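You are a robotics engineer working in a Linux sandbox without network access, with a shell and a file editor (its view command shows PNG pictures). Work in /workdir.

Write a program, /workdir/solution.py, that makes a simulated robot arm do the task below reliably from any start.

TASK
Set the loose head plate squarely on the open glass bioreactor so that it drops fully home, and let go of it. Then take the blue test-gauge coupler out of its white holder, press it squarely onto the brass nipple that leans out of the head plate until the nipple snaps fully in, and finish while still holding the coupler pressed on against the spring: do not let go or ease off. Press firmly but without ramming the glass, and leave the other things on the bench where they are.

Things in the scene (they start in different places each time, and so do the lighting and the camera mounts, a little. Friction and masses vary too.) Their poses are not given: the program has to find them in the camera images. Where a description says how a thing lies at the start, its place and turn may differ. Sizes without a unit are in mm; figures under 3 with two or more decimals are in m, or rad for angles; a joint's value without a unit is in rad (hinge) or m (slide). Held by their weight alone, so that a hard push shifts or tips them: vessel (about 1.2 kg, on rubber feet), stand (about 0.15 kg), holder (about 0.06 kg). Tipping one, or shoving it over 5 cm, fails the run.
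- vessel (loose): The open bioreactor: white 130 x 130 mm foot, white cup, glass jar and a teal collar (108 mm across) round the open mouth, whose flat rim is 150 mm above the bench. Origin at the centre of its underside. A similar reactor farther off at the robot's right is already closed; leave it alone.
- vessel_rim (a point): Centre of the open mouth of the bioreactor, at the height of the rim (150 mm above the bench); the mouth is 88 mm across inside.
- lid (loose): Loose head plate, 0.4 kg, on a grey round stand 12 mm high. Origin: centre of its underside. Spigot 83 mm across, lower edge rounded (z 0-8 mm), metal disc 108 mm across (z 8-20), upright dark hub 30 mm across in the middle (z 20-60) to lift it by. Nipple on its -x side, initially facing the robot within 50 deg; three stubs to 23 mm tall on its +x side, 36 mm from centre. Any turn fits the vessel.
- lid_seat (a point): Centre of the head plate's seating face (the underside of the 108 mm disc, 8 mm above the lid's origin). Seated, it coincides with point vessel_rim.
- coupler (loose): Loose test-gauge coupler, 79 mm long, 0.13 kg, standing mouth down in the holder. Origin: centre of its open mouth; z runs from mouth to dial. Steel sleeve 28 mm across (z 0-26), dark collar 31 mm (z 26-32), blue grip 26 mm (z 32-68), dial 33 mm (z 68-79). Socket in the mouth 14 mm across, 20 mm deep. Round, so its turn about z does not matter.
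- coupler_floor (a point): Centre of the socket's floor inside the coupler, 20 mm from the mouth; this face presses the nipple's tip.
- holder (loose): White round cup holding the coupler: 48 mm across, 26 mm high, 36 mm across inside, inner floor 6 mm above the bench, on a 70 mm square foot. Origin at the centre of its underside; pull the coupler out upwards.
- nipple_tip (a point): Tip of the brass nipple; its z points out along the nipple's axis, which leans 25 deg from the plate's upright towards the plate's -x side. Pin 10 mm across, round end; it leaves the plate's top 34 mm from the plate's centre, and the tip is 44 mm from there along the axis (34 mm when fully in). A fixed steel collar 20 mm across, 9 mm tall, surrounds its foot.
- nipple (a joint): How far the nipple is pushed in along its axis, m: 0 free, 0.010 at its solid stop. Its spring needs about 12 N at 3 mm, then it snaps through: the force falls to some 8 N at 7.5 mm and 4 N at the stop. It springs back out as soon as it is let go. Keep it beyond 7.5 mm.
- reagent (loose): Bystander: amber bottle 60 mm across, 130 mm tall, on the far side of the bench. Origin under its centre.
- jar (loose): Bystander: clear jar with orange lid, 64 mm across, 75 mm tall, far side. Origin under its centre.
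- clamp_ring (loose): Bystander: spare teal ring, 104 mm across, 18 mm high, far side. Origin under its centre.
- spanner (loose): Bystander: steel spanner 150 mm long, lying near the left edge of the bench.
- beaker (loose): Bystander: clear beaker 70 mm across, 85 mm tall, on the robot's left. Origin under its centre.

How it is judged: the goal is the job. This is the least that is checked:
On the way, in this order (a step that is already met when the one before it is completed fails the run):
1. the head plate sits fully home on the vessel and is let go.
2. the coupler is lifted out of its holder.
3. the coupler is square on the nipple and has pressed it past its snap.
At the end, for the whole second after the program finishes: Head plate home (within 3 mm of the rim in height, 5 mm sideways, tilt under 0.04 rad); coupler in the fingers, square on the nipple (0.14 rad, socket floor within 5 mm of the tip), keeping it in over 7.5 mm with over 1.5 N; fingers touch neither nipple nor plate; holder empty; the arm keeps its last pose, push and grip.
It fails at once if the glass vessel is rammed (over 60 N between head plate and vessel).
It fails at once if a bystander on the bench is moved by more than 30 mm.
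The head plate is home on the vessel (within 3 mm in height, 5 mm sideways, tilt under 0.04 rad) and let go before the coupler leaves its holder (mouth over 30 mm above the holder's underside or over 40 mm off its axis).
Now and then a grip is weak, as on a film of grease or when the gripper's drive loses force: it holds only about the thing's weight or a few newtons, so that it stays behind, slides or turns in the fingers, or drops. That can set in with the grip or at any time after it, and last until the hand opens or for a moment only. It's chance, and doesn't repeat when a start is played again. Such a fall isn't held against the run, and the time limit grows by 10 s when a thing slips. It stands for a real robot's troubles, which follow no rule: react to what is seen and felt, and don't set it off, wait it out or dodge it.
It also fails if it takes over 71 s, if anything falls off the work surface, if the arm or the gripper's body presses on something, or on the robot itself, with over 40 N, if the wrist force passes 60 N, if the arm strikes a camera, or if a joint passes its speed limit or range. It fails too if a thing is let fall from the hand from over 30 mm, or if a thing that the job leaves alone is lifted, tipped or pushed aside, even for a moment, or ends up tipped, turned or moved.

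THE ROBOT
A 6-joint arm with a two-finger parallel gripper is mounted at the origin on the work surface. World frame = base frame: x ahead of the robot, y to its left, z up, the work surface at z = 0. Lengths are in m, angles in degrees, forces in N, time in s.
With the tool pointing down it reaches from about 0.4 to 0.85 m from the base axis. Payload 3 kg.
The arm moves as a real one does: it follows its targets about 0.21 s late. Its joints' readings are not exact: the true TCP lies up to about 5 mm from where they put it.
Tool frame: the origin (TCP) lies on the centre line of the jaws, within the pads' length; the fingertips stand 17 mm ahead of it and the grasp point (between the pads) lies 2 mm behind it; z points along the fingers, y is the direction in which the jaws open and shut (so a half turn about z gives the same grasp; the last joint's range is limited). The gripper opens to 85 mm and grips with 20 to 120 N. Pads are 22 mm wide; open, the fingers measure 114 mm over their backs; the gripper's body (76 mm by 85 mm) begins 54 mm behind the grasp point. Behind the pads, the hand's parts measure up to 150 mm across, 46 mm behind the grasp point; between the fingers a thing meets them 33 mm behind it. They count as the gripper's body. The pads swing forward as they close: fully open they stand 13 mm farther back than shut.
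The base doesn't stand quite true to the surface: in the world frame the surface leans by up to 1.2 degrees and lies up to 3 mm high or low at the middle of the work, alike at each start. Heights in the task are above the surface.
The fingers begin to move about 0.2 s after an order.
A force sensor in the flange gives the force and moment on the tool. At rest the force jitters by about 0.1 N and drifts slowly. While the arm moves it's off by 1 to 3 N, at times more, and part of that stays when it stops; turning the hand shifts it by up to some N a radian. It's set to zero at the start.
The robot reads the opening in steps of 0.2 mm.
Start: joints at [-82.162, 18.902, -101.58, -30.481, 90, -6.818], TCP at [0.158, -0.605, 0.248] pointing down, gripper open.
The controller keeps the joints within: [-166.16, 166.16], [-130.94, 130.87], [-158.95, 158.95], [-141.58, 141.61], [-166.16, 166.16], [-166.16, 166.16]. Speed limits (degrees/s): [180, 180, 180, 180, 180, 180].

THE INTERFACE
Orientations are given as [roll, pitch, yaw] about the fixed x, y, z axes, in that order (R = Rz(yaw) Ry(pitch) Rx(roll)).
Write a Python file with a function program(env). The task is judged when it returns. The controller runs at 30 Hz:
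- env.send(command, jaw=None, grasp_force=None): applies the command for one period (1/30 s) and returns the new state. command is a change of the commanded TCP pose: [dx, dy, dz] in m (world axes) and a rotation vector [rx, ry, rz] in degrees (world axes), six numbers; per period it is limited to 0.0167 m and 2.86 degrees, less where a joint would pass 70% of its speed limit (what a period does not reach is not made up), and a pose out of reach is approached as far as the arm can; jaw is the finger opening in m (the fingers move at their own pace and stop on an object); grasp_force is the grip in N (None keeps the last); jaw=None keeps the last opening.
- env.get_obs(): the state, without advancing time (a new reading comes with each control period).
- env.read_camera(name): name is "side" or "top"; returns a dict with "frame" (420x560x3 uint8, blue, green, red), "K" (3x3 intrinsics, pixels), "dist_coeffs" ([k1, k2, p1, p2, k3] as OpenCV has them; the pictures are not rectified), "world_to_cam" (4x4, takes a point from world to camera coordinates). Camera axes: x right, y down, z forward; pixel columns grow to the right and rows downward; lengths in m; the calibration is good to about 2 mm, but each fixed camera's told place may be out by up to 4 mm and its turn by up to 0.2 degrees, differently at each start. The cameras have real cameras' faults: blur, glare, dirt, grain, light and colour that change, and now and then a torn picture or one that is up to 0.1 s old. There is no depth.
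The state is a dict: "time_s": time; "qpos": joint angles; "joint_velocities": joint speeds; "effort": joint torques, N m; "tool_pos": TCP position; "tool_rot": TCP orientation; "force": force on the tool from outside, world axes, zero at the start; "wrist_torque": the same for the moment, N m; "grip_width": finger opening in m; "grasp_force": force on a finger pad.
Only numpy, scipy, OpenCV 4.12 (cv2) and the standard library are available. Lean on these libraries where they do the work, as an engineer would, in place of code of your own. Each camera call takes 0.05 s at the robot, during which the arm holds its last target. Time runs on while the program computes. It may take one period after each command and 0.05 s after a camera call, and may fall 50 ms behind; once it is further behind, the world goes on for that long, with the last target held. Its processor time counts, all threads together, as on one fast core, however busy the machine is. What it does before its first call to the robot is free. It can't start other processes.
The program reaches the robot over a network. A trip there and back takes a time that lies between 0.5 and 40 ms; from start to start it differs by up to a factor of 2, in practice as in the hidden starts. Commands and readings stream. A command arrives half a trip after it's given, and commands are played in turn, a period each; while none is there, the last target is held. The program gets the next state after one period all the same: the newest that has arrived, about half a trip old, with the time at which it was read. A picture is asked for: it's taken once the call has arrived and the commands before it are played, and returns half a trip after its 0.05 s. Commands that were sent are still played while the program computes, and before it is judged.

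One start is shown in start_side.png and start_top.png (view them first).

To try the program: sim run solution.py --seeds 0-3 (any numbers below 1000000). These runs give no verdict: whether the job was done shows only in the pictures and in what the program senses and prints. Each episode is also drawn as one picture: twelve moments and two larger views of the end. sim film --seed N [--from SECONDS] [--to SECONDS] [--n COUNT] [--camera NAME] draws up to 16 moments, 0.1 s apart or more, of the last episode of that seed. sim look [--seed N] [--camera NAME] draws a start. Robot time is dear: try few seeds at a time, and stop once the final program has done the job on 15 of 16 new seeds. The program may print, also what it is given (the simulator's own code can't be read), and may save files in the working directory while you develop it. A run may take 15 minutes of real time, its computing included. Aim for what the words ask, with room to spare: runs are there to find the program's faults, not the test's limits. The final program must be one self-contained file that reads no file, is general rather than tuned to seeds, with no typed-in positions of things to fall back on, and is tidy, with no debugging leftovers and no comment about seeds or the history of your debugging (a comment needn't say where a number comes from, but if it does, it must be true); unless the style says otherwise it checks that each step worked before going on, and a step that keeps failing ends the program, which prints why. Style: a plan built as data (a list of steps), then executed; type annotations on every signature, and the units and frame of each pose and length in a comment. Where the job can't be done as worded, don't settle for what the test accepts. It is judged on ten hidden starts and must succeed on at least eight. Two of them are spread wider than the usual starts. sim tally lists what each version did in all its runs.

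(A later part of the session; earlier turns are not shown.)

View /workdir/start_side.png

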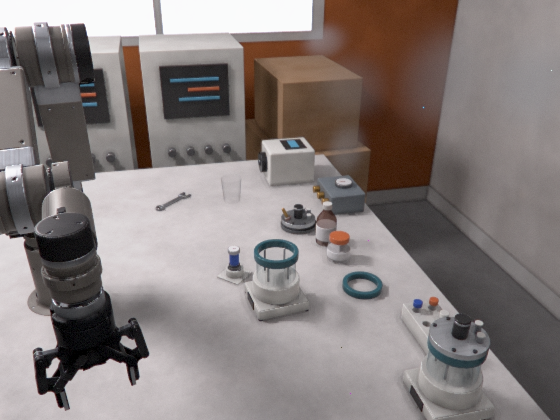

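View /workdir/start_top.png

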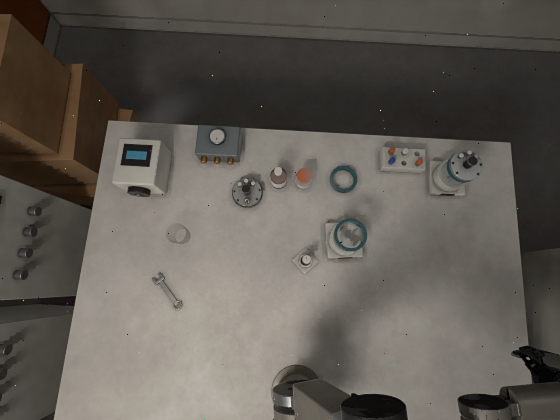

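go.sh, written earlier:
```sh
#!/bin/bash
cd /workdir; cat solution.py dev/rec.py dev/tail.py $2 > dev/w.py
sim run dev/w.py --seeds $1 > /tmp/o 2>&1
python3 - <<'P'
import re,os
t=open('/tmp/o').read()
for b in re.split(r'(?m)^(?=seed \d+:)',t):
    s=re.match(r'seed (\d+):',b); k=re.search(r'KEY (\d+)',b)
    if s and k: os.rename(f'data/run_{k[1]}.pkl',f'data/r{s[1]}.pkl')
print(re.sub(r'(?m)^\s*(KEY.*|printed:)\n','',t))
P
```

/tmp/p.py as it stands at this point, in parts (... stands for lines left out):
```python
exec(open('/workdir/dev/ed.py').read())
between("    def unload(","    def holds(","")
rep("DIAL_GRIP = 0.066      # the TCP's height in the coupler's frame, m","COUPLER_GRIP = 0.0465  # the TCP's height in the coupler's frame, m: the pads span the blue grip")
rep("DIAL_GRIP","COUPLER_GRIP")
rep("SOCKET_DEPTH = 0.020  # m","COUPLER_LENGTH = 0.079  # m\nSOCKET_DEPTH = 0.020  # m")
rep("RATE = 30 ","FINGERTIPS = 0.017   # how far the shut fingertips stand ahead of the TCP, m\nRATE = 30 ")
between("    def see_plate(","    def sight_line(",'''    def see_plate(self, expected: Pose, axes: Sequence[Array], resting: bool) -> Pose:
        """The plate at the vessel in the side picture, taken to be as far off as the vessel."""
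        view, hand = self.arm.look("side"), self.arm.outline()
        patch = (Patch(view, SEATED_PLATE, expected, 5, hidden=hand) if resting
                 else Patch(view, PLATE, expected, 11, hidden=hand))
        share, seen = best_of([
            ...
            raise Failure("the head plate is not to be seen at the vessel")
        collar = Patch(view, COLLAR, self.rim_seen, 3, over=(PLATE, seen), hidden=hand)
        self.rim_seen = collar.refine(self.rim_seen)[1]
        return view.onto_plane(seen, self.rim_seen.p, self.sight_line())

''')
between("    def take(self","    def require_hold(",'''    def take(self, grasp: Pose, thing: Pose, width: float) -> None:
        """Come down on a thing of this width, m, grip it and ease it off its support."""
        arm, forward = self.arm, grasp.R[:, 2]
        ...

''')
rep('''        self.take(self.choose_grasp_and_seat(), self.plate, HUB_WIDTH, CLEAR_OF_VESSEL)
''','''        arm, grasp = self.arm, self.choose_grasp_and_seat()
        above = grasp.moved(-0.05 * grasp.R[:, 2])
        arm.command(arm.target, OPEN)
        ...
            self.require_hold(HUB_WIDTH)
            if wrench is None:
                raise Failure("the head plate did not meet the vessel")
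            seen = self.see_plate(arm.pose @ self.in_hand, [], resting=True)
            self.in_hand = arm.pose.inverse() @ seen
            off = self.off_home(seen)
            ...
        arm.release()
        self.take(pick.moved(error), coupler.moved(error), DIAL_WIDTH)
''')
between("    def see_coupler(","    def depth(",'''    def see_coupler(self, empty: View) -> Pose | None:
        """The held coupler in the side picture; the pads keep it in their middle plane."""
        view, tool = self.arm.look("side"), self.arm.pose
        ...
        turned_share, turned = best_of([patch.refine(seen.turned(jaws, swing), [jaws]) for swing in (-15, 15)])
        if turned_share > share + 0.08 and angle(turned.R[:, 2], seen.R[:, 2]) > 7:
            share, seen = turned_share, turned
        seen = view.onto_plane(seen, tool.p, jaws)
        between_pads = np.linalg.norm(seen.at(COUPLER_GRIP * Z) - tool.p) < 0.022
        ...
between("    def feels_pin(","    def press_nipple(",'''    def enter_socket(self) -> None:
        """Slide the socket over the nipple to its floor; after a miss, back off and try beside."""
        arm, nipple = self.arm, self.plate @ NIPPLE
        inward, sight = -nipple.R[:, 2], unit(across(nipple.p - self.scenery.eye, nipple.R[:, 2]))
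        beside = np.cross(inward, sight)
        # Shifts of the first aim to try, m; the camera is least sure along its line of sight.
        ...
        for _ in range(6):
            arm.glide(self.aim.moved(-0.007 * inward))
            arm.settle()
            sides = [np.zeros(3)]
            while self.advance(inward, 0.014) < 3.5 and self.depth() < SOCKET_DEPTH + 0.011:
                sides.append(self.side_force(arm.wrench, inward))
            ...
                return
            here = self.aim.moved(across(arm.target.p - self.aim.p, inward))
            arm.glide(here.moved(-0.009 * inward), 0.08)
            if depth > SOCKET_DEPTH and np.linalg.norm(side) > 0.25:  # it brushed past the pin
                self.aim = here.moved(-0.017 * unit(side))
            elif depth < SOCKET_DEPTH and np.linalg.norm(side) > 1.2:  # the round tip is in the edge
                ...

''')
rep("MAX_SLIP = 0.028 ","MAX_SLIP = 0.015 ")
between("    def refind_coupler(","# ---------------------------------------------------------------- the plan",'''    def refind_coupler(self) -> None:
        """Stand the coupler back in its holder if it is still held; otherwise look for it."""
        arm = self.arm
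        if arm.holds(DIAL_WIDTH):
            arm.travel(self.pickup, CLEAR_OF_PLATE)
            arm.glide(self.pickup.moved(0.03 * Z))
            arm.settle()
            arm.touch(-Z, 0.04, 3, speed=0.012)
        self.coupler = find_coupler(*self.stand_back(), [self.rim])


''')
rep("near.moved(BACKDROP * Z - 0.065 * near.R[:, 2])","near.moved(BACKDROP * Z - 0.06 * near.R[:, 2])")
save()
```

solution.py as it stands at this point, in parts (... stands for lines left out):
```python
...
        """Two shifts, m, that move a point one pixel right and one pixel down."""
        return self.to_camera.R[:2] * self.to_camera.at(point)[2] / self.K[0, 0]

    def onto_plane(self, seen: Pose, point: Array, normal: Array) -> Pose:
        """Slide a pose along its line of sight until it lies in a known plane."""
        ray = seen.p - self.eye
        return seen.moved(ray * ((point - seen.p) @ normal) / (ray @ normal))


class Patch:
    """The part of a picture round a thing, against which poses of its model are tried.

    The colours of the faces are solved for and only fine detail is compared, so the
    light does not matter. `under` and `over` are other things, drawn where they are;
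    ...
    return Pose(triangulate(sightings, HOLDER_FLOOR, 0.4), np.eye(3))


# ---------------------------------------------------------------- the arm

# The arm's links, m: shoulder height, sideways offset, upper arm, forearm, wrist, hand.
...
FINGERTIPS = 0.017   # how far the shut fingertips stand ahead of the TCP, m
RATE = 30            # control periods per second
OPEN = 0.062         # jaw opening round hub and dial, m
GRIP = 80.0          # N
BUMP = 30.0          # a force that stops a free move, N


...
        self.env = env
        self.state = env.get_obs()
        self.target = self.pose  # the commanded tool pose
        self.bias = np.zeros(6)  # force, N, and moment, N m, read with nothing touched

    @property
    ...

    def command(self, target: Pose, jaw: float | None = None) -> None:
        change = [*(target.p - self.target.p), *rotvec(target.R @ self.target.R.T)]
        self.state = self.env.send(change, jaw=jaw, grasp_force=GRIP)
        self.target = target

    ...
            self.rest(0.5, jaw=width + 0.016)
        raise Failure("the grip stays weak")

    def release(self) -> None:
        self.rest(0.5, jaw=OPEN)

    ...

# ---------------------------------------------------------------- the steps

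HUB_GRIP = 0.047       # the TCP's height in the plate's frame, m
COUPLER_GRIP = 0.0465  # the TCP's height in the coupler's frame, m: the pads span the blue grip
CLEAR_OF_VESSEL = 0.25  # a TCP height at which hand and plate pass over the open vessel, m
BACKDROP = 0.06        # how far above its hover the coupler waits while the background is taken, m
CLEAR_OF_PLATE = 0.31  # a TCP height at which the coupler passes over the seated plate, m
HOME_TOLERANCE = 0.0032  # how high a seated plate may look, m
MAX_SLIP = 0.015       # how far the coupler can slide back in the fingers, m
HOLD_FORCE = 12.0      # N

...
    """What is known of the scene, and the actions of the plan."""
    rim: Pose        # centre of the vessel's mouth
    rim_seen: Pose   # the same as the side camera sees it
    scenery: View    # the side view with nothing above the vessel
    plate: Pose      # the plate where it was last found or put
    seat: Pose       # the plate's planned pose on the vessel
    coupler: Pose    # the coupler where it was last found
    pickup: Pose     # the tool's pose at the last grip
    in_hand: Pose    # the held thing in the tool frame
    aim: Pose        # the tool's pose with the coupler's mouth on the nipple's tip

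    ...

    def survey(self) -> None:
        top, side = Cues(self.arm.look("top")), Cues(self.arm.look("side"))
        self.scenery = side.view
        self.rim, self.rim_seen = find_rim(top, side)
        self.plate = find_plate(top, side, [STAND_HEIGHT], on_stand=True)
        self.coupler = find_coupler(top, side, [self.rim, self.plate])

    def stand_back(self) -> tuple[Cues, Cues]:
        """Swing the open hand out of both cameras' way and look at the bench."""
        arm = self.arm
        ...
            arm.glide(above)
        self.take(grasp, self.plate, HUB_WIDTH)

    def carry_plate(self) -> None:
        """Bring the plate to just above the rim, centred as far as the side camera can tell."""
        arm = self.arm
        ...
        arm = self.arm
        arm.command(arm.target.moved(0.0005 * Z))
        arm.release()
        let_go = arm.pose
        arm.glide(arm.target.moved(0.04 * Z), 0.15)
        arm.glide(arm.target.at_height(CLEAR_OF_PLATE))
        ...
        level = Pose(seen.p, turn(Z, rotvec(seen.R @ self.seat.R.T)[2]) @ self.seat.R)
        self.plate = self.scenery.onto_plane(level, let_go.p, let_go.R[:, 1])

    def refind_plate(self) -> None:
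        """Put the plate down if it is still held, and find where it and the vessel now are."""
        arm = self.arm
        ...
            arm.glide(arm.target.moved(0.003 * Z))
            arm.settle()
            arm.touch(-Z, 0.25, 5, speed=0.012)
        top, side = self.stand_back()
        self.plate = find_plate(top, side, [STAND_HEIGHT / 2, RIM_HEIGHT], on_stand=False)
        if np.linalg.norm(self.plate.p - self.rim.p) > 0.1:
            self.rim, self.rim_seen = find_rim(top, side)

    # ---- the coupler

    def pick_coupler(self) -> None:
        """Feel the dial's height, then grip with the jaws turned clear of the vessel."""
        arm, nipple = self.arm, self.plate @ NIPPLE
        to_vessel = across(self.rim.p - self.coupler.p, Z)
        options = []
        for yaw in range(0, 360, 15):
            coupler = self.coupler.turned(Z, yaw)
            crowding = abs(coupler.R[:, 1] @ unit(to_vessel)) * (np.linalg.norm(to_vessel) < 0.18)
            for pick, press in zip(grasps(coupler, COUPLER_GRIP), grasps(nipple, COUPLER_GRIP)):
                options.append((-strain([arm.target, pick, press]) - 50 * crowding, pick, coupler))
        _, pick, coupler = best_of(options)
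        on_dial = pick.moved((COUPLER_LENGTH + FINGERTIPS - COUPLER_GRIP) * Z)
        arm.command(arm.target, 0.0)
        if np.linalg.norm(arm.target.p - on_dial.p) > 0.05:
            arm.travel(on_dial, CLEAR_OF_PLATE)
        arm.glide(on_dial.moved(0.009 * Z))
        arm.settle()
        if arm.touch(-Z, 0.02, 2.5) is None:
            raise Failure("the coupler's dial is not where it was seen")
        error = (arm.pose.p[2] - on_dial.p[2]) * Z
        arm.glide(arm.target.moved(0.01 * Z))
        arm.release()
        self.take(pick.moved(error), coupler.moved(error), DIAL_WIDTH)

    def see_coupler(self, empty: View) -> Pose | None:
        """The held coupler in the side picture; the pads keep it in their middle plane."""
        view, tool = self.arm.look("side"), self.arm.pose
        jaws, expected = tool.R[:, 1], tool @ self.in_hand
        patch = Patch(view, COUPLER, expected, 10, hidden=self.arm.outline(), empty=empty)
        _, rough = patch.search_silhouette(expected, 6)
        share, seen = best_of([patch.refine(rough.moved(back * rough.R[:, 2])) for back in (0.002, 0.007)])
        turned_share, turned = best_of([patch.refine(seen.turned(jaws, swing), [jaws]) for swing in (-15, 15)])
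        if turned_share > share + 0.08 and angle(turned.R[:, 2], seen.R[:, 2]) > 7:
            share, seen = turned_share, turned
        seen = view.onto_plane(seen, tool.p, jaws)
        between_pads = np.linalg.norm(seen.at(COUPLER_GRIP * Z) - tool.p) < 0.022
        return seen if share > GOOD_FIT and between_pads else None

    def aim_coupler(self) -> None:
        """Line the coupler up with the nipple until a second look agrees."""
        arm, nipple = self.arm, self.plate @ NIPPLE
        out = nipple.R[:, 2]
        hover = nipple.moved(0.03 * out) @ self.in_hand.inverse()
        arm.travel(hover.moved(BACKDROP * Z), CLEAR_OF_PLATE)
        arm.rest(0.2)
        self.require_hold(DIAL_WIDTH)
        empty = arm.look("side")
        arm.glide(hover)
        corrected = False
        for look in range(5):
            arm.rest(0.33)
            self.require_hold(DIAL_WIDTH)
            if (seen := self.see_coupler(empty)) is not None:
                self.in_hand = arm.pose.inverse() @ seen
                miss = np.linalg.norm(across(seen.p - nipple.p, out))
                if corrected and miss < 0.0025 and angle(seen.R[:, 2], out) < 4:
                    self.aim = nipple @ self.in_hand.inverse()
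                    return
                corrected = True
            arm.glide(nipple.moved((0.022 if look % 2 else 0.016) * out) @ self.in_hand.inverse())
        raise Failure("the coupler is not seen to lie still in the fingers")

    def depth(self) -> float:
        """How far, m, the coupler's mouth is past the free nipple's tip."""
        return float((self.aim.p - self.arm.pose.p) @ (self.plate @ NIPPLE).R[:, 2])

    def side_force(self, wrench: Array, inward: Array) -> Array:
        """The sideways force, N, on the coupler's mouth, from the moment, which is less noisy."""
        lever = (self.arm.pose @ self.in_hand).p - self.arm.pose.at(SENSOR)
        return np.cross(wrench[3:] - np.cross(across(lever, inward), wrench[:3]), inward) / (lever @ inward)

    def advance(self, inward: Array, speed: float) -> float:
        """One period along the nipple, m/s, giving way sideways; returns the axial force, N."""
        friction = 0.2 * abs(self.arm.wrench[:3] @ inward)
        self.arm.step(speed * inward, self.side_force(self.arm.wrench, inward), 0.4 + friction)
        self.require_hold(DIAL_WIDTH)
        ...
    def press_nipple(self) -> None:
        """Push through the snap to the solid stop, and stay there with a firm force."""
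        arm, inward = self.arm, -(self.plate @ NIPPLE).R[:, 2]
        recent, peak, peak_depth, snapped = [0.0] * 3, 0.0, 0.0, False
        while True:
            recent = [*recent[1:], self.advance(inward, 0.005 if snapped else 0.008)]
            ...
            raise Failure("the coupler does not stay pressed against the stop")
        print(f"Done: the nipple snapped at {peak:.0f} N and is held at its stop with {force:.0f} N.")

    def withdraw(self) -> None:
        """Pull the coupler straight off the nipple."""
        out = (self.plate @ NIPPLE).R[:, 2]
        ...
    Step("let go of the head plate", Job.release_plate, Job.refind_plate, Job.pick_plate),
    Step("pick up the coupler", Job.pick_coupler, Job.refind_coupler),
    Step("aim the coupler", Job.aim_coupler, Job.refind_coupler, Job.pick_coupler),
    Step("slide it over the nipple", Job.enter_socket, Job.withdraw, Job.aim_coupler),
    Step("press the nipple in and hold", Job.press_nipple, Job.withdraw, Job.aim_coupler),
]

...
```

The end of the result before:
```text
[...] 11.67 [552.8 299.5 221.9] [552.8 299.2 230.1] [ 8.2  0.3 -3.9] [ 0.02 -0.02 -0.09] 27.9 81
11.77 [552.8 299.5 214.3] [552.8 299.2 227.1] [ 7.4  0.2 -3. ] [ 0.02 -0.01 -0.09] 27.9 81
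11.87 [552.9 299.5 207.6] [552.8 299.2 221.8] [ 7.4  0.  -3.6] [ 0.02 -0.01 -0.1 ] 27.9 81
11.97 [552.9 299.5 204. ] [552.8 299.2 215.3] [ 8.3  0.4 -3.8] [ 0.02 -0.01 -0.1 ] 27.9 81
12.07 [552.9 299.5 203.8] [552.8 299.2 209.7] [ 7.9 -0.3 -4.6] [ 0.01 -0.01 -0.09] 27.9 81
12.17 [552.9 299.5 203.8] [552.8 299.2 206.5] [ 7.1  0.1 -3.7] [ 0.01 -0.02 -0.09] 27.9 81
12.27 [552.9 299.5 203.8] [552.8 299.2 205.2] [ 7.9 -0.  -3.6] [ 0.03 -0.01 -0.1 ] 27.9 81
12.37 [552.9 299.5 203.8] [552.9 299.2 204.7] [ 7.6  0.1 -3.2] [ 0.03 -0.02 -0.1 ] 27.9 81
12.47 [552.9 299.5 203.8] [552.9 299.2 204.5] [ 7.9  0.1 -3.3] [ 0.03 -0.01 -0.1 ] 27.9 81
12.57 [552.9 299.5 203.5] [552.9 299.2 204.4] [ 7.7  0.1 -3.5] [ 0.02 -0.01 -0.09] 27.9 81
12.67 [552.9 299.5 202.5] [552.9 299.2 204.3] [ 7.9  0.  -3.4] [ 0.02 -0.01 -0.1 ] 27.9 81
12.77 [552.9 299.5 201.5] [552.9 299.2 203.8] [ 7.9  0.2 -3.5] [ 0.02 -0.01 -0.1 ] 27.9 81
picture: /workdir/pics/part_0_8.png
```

```bash
cd /workdir; python3 - <<'E'
import pickle,numpy as np
from scipy.spatial.transform import Rotation
np.set_printoptions(precision=2,suppress=True,linewidth=220)
for s in (4,5,6,7,11,12,13,14):
  log=pickle.load(open(f'data/r{s}.pkl','rb'))[0]
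  ks=[k for k,l in enumerate(log) if l[1] is not None and abs(l[1]-.049)<1e-6]; k=ks[-1]
  O=[l[2] for l in log]; R=Rotation.from_euler('xyz',O[k]['tool_rot'],degrees=True).as_matrix()
  M0=np.mean([o['wrist_torque'] for o in O[k-6:k+3]],0)
  print(s,'jaw',R[:2,1],' '.join('%.0f:%.0f'%(o['grip_width']*1e3,((o['wrist_torque']-M0)@R)[0]*100) for o in O[k+6:k+20]),'| w',[round(O[k+i]['grip_width']*1e3,1) for i in (25,50,100,200)],round(O[-1]['grip_width']*1e3,1))
E
```

```text
4 jaw [ 0.26 -0.97] 61:-1 56:0 51:-0 46:-0 44:-0 42:1 41:0 39:-3 38:-1 36:1 35:-1 33:9 32:-19 31:-14 | w [30.4, 30.4, 30.4, 30.4] 30.4
5 jaw [-0.5   0.87] 61:0 56:1 51:0 46:-0 44:0 42:1 41:1 39:3 38:1 36:-0 35:2 33:-7 32:-4 31:-21 | w [30.2, 30.2, 30.2, 30.2] 30.2
6 jaw [-0.71 -0.71] 61:0 56:0 51:-1 46:-0 44:1 42:0 41:1 39:1 38:2 36:1 35:1 33:-1 32:5 31:-15 | w [30.4, 30.4, 30.4, 30.4] 30.4
7 jaw [-0.71 -0.71] 61:1 56:1 51:-0 46:1 44:0 42:0 41:1 39:1 38:0 36:2 35:1 33:-7 32:11 31:-5 | w [30.4, 30.2, 30.2, 30.2] 30.2
11 jaw [-0.26  0.97] 60:-1 55:-1 50:-0 46:-0 43:0 42:0 40:-1 39:-1 37:-1 36:3 34:-1 33:6 32:8 31:-7 | w [30.4, 30.2, 30.2, 30.2] 30.2
12 jaw [-0.5  -0.87] 61:0 56:1 51:-0 46:1 44:0 42:0 41:1 39:-0 38:0 36:-5 35:-1 33:-1 32:-14 31:-28 | w [30.4, 30.4, 30.4, 30.4] 30.4
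13 jaw [-0.5  -0.87] 49:-0 48:0 47:-1 45:-0 44:0 42:-0 41:0 39:0 38:-0 36:-0 35:-2 33:-2 32:-12 31:-26 | w [30.6, 30.4, 30.4, 30.4] 30.4
14 jaw [ 0.26 -0.97] 61:-1 56:-0 51:-1 46:1 44:-0 42:1 41:-1 39:-1 38:-1 36:-0 35:-0 33:8 32:-11 31:0 | w [30.6, 30.4, 30.4, 30.4] 30.4
```

```bash
cd /workdir; cat > /tmp/p.py <<'E'
exec(open('/workdir/dev/ed.py').read())
rep("COUPLER_GRIP = 0.0465  # the TCP's height in the coupler's frame, m: the pads span the blue grip","COUPLER_GRIP = 0.063   # the TCP's height in the coupler's frame, m: the dial is on the pads\nBLUE_MIDDLE = 0.050    # the middle of the blue grip in the coupler's frame, m")
rep("COUPLER_LENGTH = 0.079  # m\n","LYING_HEIGHT = 0.0155  # the axis of a lying coupler above the bench, m\n")
rep("FINGERTIPS = 0.017   # how far the shut fingertips stand ahead of the TCP, m\n","")
rep("GRIP = 80.0          # N\n","")
rep("HUB_GRIP = 0.047 ","HUB_FORCE = 80.0       # N\nCOUPLER_FORCE = 60.0   # N\nHUB_GRIP = 0.047 ")
rep("grasp_force=GRIP","grasp_force=self.squeeze")
rep("        self.bias = np.zeros(6) ","        self.squeeze = 40.0      # the commanded grip, N\n        self.bias = np.zeros(6) ")
between("    def firm(","    def release(",'''    def grip(self, width: float, force: float) -> None:
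        """Close gently on a thing of this width, m; open and close again if the grip is weak."""
        self.squeeze = force
        for _ in range(3):
            for jaw in np.arange(width + 0.016, width - 0.006, -0.0015):
                self.command(self.target, float(jaw))
            self.rest(0.45, jaw=0.0)
            if not self.holds(width):
                raise Failure("the fingers did not close on it")
            if self.state["grasp_force"] > force / 2:
                return
            self.rest(0.5, jaw=width + 0.016)
        raise Failure("the grip stays weak")

''')
between("    def take(self","    def require_hold(",'''    def come_down_on(self, grasp: Pose, height: float, feel_for: float = 0.0) -> None:
        """Take the open hand from a TCP height to a grasp, or to just short of what it meets.

        The last stretch is done by touch and goes `feel_for`, m, past the grasp.
        """
        arm, forward = self.arm, grasp.R[:, 2]
        above = grasp.moved(-0.05 * forward)
        arm.command(arm.target, OPEN)
        if np.linalg.norm(arm.target.p - grasp.p) > 0.04:
            arm.travel(above, height)
            if angle(forward, -Z) > 3:
                arm.glide(above)
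        arm.glide(grasp.moved(-0.01 * forward))
        arm.settle()
        if arm.touch(forward, 0.01 + feel_for, 3, speed=0.012) is not None:
            arm.glide(arm.target.moved(0.0095 * Z))

    def lift(self, thing: Pose, width: float, force: float) -> None:
        """Grip a thing of this width, m, with this force, N, and ease it off its support."""
        arm = self.arm
        arm.grip(width, force)
        self.pickup = arm.target
        self.in_hand = arm.target.inverse() @ thing
        arm.glide(arm.target.moved(0.035 * Z), 0.09)
        arm.rest(0.2)
        if not arm.holds(width):
            raise Failure("it slipped from the fingers and stayed behind")

''')
between("        arm, grasp = self.arm, self.choose_grasp_and_seat()","    def carry_plate(",'''        self.come_down_on(self.choose_grasp_and_seat(), CLEAR_OF_VESSEL)
        self.lift(self.plate, HUB_WIDTH, HUB_FORCE)

''')
between("    def see_plate(","        patch = (Patch(view, SEATED",'''    def see_plate(self, view: View, expected: Pose, axes: Sequence[Array], resting: bool) -> Pose:
        """The plate at the vessel in a side picture, taken to be as far off as the vessel."""
        hand = self.arm.outline()
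''')
rep("self.see_plate(arm.pose @",'self.see_plate(arm.look("side"), arm.pose @')
between("        let_go = arm.pose","    def refind_plate(",'''        self.let_go = arm.pose
        arm.glide(arm.target.moved(0.04 * Z), 0.15)
        arm.glide(arm.target.at_height(CLEAR_OF_PLATE))
        self.check_plate(arm.look("side"), self.let_go @ self.in_hand)

    def check_plate(self, view: View, expected: Pose) -> None:
        """Measure the seated plate; along the jaws it is where the pads left it."""
        seen = self.see_plate(view, expected, [Z, X, Y], resting=True)
        off = self.off_home(seen)
        if off[2] > 1.5 * HOME_TOLERANCE or np.linalg.norm(off[:2]) > 0.005 or angle(seen.R[:, 2], Z) > 3.5:
            raise Failure("the head plate does not lie home")
        level = Pose(seen.p, turn(Z, rotvec(seen.R @ self.seat.R.T)[2]) @ self.seat.R)
        self.plate = view.onto_plane(level, self.let_go.p, self.let_go.R[:, 1])

''')
rep("    scenery: View    # the side view with nothing above the vessel\n","    side_eye: Array  # the side camera's place, m\n    backdrop: View   # the side view of the nipple without the coupler near it\n")
rep("self.scenery = side.view","self.side_eye = side.view.eye")
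rep("self.scenery.eye","self.side_eye")
rep("    in_hand: Pose ","    let_go: Pose     # the tool's pose when it let go of the plate\n    in_hand: Pose ")
rep("    def stand_back(self) -> tuple[Cues, Cues]:","    def stand_back(self) -> tuple[Cues, Cues]:")

between("    def pick_coupler(","    def depth(",'''    def pick_coupler(self) -> None:
        standing = angle(self.coupler.R[:, 2], Z) < 45
        options = self.upright_grasps() if standing else self.lying_grasps()
        nipple = self.plate @ NIPPLE
        scored = []
        for penalty, pick, coupler in options:
            press = nipple.moved(-0.03 * nipple.R[:, 2]) @ coupler.inverse() @ pick
            hover = press.moved(0.06 * nipple.R[:, 2] + BACKDROP * Z)
            scored.append((-penalty - strain([self.arm.target, pick, hover, press]), pick, coupler))
        merit, pick, coupler = best_of(scored)
        if not np.isfinite(merit):
            raise Failure("the coupler is out of reach")
        self.come_down_on(pick, CLEAR_OF_PLATE, feel_for=0 if standing else 0.015)
        self.lift(coupler, DIAL_WIDTH, COUPLER_FORCE)

    def upright_grasps(self) -> list[tuple[float, Pose, Pose]]:
        """Penalty, tool pose and coupler pose of grips from above, best clear of the vessel."""
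        to_vessel = across(self.rim.p - self.coupler.p, Z)
        crowding = 50 * unit(to_vessel) * (np.linalg.norm(to_vessel) < 0.18)
        turns = [self.coupler.turned(self.coupler.R[:, 2], yaw) for yaw in range(0, 360, 15)]
        return [(abs(coupler.R[:, 1] @ crowding), pick, coupler)
                for coupler in turns for pick in grasps(coupler, COUPLER_GRIP)]

    def lying_grasps(self) -> list[tuple[float, Pose, Pose]]:
        """The same for grips across the blue, best with the hand leaning towards the dial."""
        options = []
        for lean in range(0, 41, 10):
            on_blue = self.coupler @ Pose(BLUE_MIDDLE * Z, turn(Y, 90 - lean))
            behind = on_blue.at(np.outer([0.05, 0.1, 0.15, 0.2], Z))
            crowded = np.linalg.norm(behind[:, :2] - self.rim.p[:2], axis=1).min() < 0.12
            options += [(abs(lean - 30) + 100 * crowded, pick, self.coupler) for pick in grasps(on_blue, 0)]
        return options

    def see_coupler(self) -> Pose | None:
        """The held coupler in the side picture; the pads keep it in their middle plane."""
        view, tool = self.arm.look("side"), self.arm.pose
        jaws, expected = tool.R[:, 1], tool @ self.in_hand
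        patch = Patch(view, COUPLER, expected, 13, hidden=self.arm.outline(), empty=self.backdrop)
        _, rough = patch.search_silhouette(expected, 9)
        share, seen = best_of([patch.refine(rough.moved(back * rough.R[:, 2])) for back in (0.002, 0.007)])
        turned_share, turned = best_of([patch.refine(seen.turned(jaws, swing), [jaws]) for swing in (-15, 15)])
        if turned_share > share + 0.05 and angle(turned.R[:, 2], seen.R[:, 2]) > 6:
            share, seen = turned_share, turned
        seen = view.onto_plane(seen, tool.p, jaws)
        x, _, z = seen.inverse().at(tool.p)
        return seen if share > GOOD_FIT and abs(x) < 0.02 and 0.035 < z < 0.1 else None

    def aim_coupler(self) -> None:
        """Line the coupler up with the nipple until a second look agrees."""
        arm = self.arm
        hover = self.plate @ NIPPLE @ Pose(0.032 * Z, np.eye(3)) @ self.in_hand.inverse()
        arm.travel(hover.moved(BACKDROP * Z), CLEAR_OF_PLATE)
        arm.rest(0.2)
        self.require_hold(DIAL_WIDTH)
        self.backdrop = arm.look("side")
        self.measure_plate(self.see_plate(self.backdrop, self.plate, [Z], resting=True))
        nipple = self.plate @ NIPPLE
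        out, corrected = nipple.R[:, 2], False
        arm.glide(hover)
        for look in range(5):
            arm.rest(0.33)
            self.require_hold(DIAL_WIDTH)
            if (seen := self.see_coupler()) is not None:
                self.in_hand = arm.pose.inverse() @ seen
                miss = np.linalg.norm(across(seen.p - nipple.p, out))
                if corrected and miss < 0.0025 and angle(seen.R[:, 2], out) < 4:
                    self.aim = nipple @ self.in_hand.inverse()
                    return
                corrected = True
            gap = (0.016 if corrected else 0.038) + 0.005 * (look % 2)
            arm.glide(nipple.moved(gap * out) @ self.in_hand.inverse())
        raise Failure("the coupler is not seen to lie still in the fingers")

''')
between('        self.check_plate(arm.look("side")',"    def refind_plate(",'''        seen = self.see_plate(arm.look("side"), self.let_go @ self.in_hand, [Z, X, Y], resting=True)
        if angle(seen.R[:, 2], Z) > 3.5:
            raise Failure("the head plate lies tilted")
        self.measure_plate(seen)

    def measure_plate(self, seen: Pose) -> None:
        """Check and note the seated plate's pose; along the jaws it is where the pads left it."""
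        off = self.off_home(seen)
        if off[2] > 1.5 * HOME_TOLERANCE or np.linalg.norm(off[:2]) > 0.005:
            raise Failure("the head plate does not lie home")
        level = Pose(seen.p, turn(Z, rotvec(seen.R @ self.seat.R.T)[2]) @ self.seat.R)
        self.plate = onto_plane(level, self.side_eye, self.let_go.p, self.let_go.R[:, 1])

''')
between("\n    def onto_plane(self","\n\nclass Patch",'''

def onto_plane(seen: Pose, eye: Array, point: Array, normal: Array) -> Pose:
    """Slide a pose along its line of sight from a camera until it lies in a known plane."""
    ray = seen.p - eye
    return seen.moved(ray * ((point - seen.p) @ normal) / (ray @ normal))
''')
rep("view.onto_plane(seen, ","onto_plane(seen, view.eye, ")
between("            sides = [np.zeros(3)]","            if depth > SOCKET_DEPTH and np.lin",'''            forces, sides = [0.0], [np.zeros(3)]
            while min(forces[-2:]) < 2.5 and self.depth() < SOCKET_DEPTH + MAX_SLIP:
                forces.append(self.advance(inward, 0.014))
                sides.append(self.side_force(arm.wrench, inward))
            depth, side = self.depth(), np.mean(sides[-3:], axis=0)
            if SOCKET_DEPTH * 0.55 < depth < SOCKET_DEPTH + MAX_SLIP:
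                self.aim = self.aim.moved((depth - SOCKET_DEPTH) * inward)
                return
            here = self.aim.moved(across(arm.target.p - self.aim.p, inward))
            arm.glide(here.moved(-0.01 * inward), 0.08)
            if depth > SOCKET_DEPTH:
                arm.rest(0.3)
                seen = self.see_coupler()
                if seen is None or (seen.p - (arm.pose @ self.in_hand).p) @ inward < -0.004:
                    raise Failure("the coupler has slid back in the fingers")
''')
rep("MAX_SLIP = 0.015       # how far the coupler can slide back in the fingers, m","MAX_SLIP = 0.008       # a push goes at most this far past where it should end, m")
between("        recent, peak, peak_depth","    def withdraw(",'''        recent, peak, valley, snapped = [0.0] * 3, 0.0, np.inf, False
        while True:
            recent = [*recent[1:], self.advance(inward, 0.004 if snapped else 0.007)]
            force, pushed = float(np.mean(recent)), self.depth() - SOCKET_DEPTH
            if snapped:
                valley = min(valley, force)
                if force > valley + 2.5 and pushed > 0.75 * NIPPLE_TRAVEL:
                    break
            else:
                peak = max(peak, force)
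                snapped = peak > 8 and force < peak - 2.5 and pushed > 0.4 * NIPPLE_TRAVEL
            if force > 25:
                raise Failure("the coupler jams before the nipple has snapped in")
            if pushed > (NIPPLE_TRAVEL + 0.004 if snapped else NIPPLE_TRAVEL if peak > 8 else MAX_SLIP):
                raise Failure("the coupler slides in the fingers instead of pressing")
        stop = self.depth()
        for _ in range(RATE):
            force = self.advance(inward, 0.0004 * (HOLD_FORCE - force))
        force = -arm.rest(0.33)[:3] @ inward
        if force < HOLD_FORCE * 0.6 or abs(self.depth() - stop) > 0.0025:
            raise Failure("the coupler does not stay pressed against the stop")
        print(f"Done: the nipple snapped at {peak:.0f} N and is held at its stop with {force:.0f} N.")

''')
between("    def withdraw(","# ---------------------------------------------------------------- the plan",'''    def refind_coupler(self) -> None:
        """Put the coupler back where it came from if it is still held; otherwise look for it."""
        arm = self.arm
        if arm.holds(DIAL_WIDTH):
            if np.linalg.norm(arm.target.p - self.pickup.p) > 0.05:
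                arm.travel(self.pickup, CLEAR_OF_PLATE)
            arm.glide(self.pickup.moved(0.03 * Z))
            arm.settle()
            landed = arm.holds(DIAL_WIDTH) and arm.touch(-Z, 0.042, 2.5, speed=0.014) is not None
            if landed and arm.pose.p[2] < self.pickup.p[2] + 0.005:
                arm.release()
                return
        self.coupler = find_coupler(*self.stand_back(), [self.rim], may_lie=True)

    def withdraw_coupler(self) -> None:
        """Pull the coupler straight off the nipple and put it back, to be gripped afresh."""
        out = (self.plate @ NIPPLE).R[:, 2]
        self.arm.glide(self.arm.target.moved((max(self.depth(), 0) + 0.02) * out), 0.08)
        self.refind_coupler()


''')
rep("Job.withdraw, Job.aim_coupler","Job.withdraw_coupler, Job.pick_coupler")
rep("self.coupler = find_coupler(*self.stand_back(), [self.rim], may_lie=True)",'''top, side = self.stand_back()
        self.coupler = find_lying_coupler(top, side) or find_coupler(top, side, [self.rim])''')
rep("# ---------------------------------------------------------------- the arm",'''def find_lying_coupler(top: Cues, side: Cues) -> Pose | None:
    """A coupler that lies on the bench, its x pointing up, or None if there is none."""
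    above, aside = (soft(ring_mean(cues.on_level(cues.blue, LYING_HEIGHT), 0, 0.012), 0.2)
                    for cues in (top, side))
    found = []
    for guess in proposals(above * (0.5 + widen(aside)), LYING_HEIGHT, 3):
        lying = [guess.turned(Z, yaw) @ Pose(BLUE_MIDDLE * X, turn(Y, -90)) for yaw in range(0, 360, 15)]
        searched = [Patch(top.view, COUPLER, pose, 3).search(pose) for pose in lying]
        for _, pose in sorted(searched, key=lambda entry: -entry[0])[:3]:
            top_fit, seen = Patch(top.view, COUPLER, pose, 3).refine(pose, [Z])
            side_fit, _ = Patch(side.view, COUPLER, seen, 5).fit([seen])
            found.append((top_fit + side_fit / 2, top_fit, seen))
    _, top_fit, seen = best_of(found)
    return onto_plane(seen, top.view.eye, LYING_HEIGHT * Z, Z) if top_fit > 0.55 else None


# ---------------------------------------------------------------- the arm''')
save()
E
python3 /tmp/p.py; sed -i "/'withdraw'/d" dev/tail.py; dev/go.sh 8,15-19
```

```text
seed 8: ran (40.43 s, 0.64 s of it while the program computed)
  peaks (forces smoothed over 0.04 s; joint_speed as a share of its limit): {'wrist_N': 12.99, 'joint_speed': 0.43}
      0.7 choose_grasp_and_seat rim [552.7 299.6 146.4] plate [ 603.  -196.5    8.2] [  0.    0.  -26.9] seat -10
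     11.5 see_plate fit 0.70 off [-0.2  0.  41.2] rot [-0.  -0.2 -0.1]
     13.9 touch [-3.3 -0.7 13. ] [-73.8  63.3 -10.9] at [553.6 299.6 196.8]
     14.1 see_plate fit 0.75 off [ 0.7 -0.1  6.2] rot [ 0.  -0.3 -0.1]
     17.5 touch [-2.8 -0.9 14.1] [ 5.1 46.1  2.2] at [553.9 304.8 189.3]
     17.7 see_plate fit 0.71 off [-0.2  0.   1.2] rot [ 0.1 -0.3 -0.1]
     19.6 see_plate fit 0.68 off [0.2 0.1 0.6] rot [-1.  -0.3 -0. ]
     29.4 see_plate fit 0.67 off [-0.   0.   1.1] rot [0.  0.  0.7]
     30.6 see_coupler w 30.9 fit 0.40 innip [-3.2  1.3 29.6] ang 0.3 hand [-5.6  0.  66.8]
     31.4 see_coupler w 30.9 fit 0.57 innip [-0.7 -0.2 16.6] ang 0.1 hand [-4.5  0.  66.9]
    Done: the nipple snapped at 12 N and is held at its stop with 15 N.
    first 2N at depth -1.3, end depth 30.9, max side 2.2, end side [ 0.  -2.1] drift [1.1 0.4] end t 38.8
seed 15: ran (34.5 s, 0.56 s of it while the program computed)
  peaks (forces smoothed over 0.04 s; joint_speed as a share of its limit): {'wrist_N': 12.94, 'joint_speed': 0.45}
      0.7 choose_grasp_and_seat rim [473.  337.9 146.1] plate [ 476.7 -240.5    6.4] [ 0.   0.  22.8] seat 170
     12.2 see_plate fit 0.78 off [-6.   0.8 45.2] rot [0.3 1.8 0.6]
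     15.0 touch [-1.8 -0.8 11.9] [ -6.3 -11.5  -1.4] at [479.8 337.1 189.4]
     15.2 see_plate fit 0.69 off [ 0.4 -0.1  2.1] rot [0.3 1.6 0.6]
     17.1 see_plate fit 0.74 off [ 1.7 -0.   0.4] rot [-1.6 -0.8  2. ]
     25.5 see_plate fit 0.73 off [ 1.  -0.1  0.8] rot [0. 0. 3.]
     26.6 see_coupler w 31.1 fit 0.66 innip [-5.9  1.8 29.2] ang 0.4 hand [-5.1  0.  65.1]
     27.5 see_coupler w 31.1 fit 0.88 innip [ 0.2 -0.4 17.5] ang 0.2 hand [-5.3  0.  64.7]
    Done: the nipple snapped at 12 N and is held at its stop with 14 N.
    first 2N at depth 17.7, end depth 31.5, max side 2.1, end side [1.4 1.5] drift [-0.3  0.1] end t 32.9
seed 16: ran (36.55 s, 0.68 s of it while the program computed)
  peaks (forces smoothed over 0.04 s; joint_speed as a share of its limit): {'wrist_N': 12.35, 'joint_speed': 0.45}
      0.7 choose_grasp_and_seat rim [ 641.8 -219.4  146.4] plate [602.  266.   11.1] [ 0.   0.  -2.6] seat -20
     13.2 see_plate fit 0.51 off [ 2.5 -0.9 44.6] rot [-0.1 -0.3 -0.2]
     16.4 touch [-2.6  1.1 14. ] [60.5 54.1  3.1] at [ 640.1 -219.1  186.4]
     16.7 see_plate fit 0.57 off [ 0.6 -0.2 -0.5] rot [-0.2 -0.5 -0.2]
     18.6 see_plate fit 0.59 off [-0.   0.1 -0.7] rot [-0.2  0.4 -0. ]
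     27.5 see_plate fit 0.60 off [ 0.1 -0.  -0.6] rot [ 0.   0.  -0.2]
     28.7 see_coupler w 30.9 fit 0.67 innip [ 2.8 -0.7 32.3] ang 0.2 hand [ 0.5 -0.  64.7]
     29.5 see_coupler w 30.9 fit 0.67 innip [-1.3 -0.8 16.3] ang 0.2 hand [ 1.2 -0.  64.3]
    Done: the nipple snapped at 12 N and is held at its stop with 14 N.
    first 2N at depth 19.1, end depth 30.4, max side 0.9, end side [-0.  -0.2] drift [ 1.1 -0.4] end t 34.9
seed 17: stopped at 2.73 s: the program stopped with an error, or used up its computing time (2.73 s, 1.48 s of it while the program computed)
  peaks (forces smoothed over 0.04 s; joint_speed as a share of its limit): {'wrist_N': 0.02, 'joint_speed': 0.0}
    Traceback (most recent call last):
      File "/workdir/dev/w.py", line 1176, in program
        try: _prog2(env)
             ~~~~~~^^^^^
      File "/workdir/dev/w.py", line 1164, in program
        weak=(g[:,1]>.5)&(g[:,1]<40)&(np.abs(np.gradient(g[:,2]))<1e-4)
              ~^^^^^
    IndexError: too many indices for array: array is 1-dimensional, but 2 were indexed
    Could not survey the bench: the head plate is not to be seen right side up.
    Could not survey the bench: the head plate is not to be seen right side up.
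    Could not survey the bench: the head plate is not to be seen right side up.
    Giving up: could not survey the bench in 3 tries.
seed 18: ran (37.93 s, 0.58 s of it while the program computed)
  peaks (forces smoothed over 0.04 s; joint_speed as a share of its limit): {'wrist_N': 15.75, 'joint_speed': 0.47}
      0.7 choose_grasp_and_seat rim [488.8 195.1 150.2] plate [ 589.7 -183.9   10.1] [ 0.   0.  34.4] seat 170
     12.3 see_plate fit 0.81 off [-4.5  0.7 42.9] rot [0.3 1.2 0.5]
     15.1 touch [-2.3 -0.5 12.9] [-4.  -9.9 -1.1] at [494.1 194.2 190.3]
     15.3 see_plate fit 0.80 off [ 0.9 -0.1  1.8] rot [0.2 1.1 0.6]
     17.3 see_plate fit 0.80 off [ 1.5 -0.  -0. ] rot [-1.6 -0.1  1.2]
     28.8 see_plate fit 0.79 off [ 1.2 -0.2  0.6] rot [0. 0. 1.]
     30.0 see_coupler w 30.9 fit 0.65 innip [-0.2  0.2 30.6] ang 0.1 hand [ 0.5  0.  65.8]
     30.8 see_coupler w 30.9 fit 0.78 innip [-0.3  0.3 17. ] ang 0.1 hand [ 0.6 -0.  64.8]
    Done: the nipple snapped at 12 N and is held at its stop with 12 N.
    first 2N at depth 18.2, end depth 32.1, max side 2.1, end side [ 1.9 -0.2] drift [0.2 0.1] end t 36.3
seed 19: ran (34.56 s, 0.51 s of it while the program computed)
  peaks (forces smoothed over 0.04 s; joint_speed as a share of its limit): {'wrist_N': 13.96, 'joint_speed': 0.34}
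      0.7 choose_grasp_and_seat rim [451.2 286.3 145.8] plate [ 552.1 -198.9    6.4] [ 0.   0.  -3.9] seat -10
     11.4 see_plate fit 0.74 off [-1.   0.1 46. ] rot [0.1 0.4 0.2]
     14.4 touch [-3.2 -1.9 14.4] [24.2 49.8 10.6] at [452.7 286.7 186.7]
     14.6 see_plate fit 0.75 off [ 0.5 -0.1  1.1] rot [0.1 0.2 0.2]
     16.5 see_plate fit 0.77 off [0.6 0.  0.8] rot [-0.5  0.2  0. ]
     25.5 see_plate fit 0.78 off [ 0.6 -0.1  1. ] rot [ 0.   0.  -0.3]
     26.7 see_coupler w 31.1 fit 0.83 innip [-2.5 -0.5 32.5] ang 0.3 hand [-4. -0. 65.]
     27.5 see_coupler w 31.1 fit 0.83 innip [ 0.5  0.2 18.1] ang 0.2 hand [-3.   0.  64.5]
    Done: the nipple snapped at 11 N and is held at its stop with 15 N.
    first 2N at depth 20.1, end depth 30.6, max side 1.7, end side [ 0.5 -1.6] drift [0.7 0.1] end t 32.9
seed 8 drawn, picture: /workdir/pics/film_47_8.png
seed 15 drawn, picture: /workdir/pics/film_47_15.png
seed 16 drawn, picture: /workdir/pics/film_47_16.png
seed 18 drawn, picture: /workdir/pics/film_47_18.png
seed 19 drawn, picture: /workdir/pics/film_47_19.png
6 run
```

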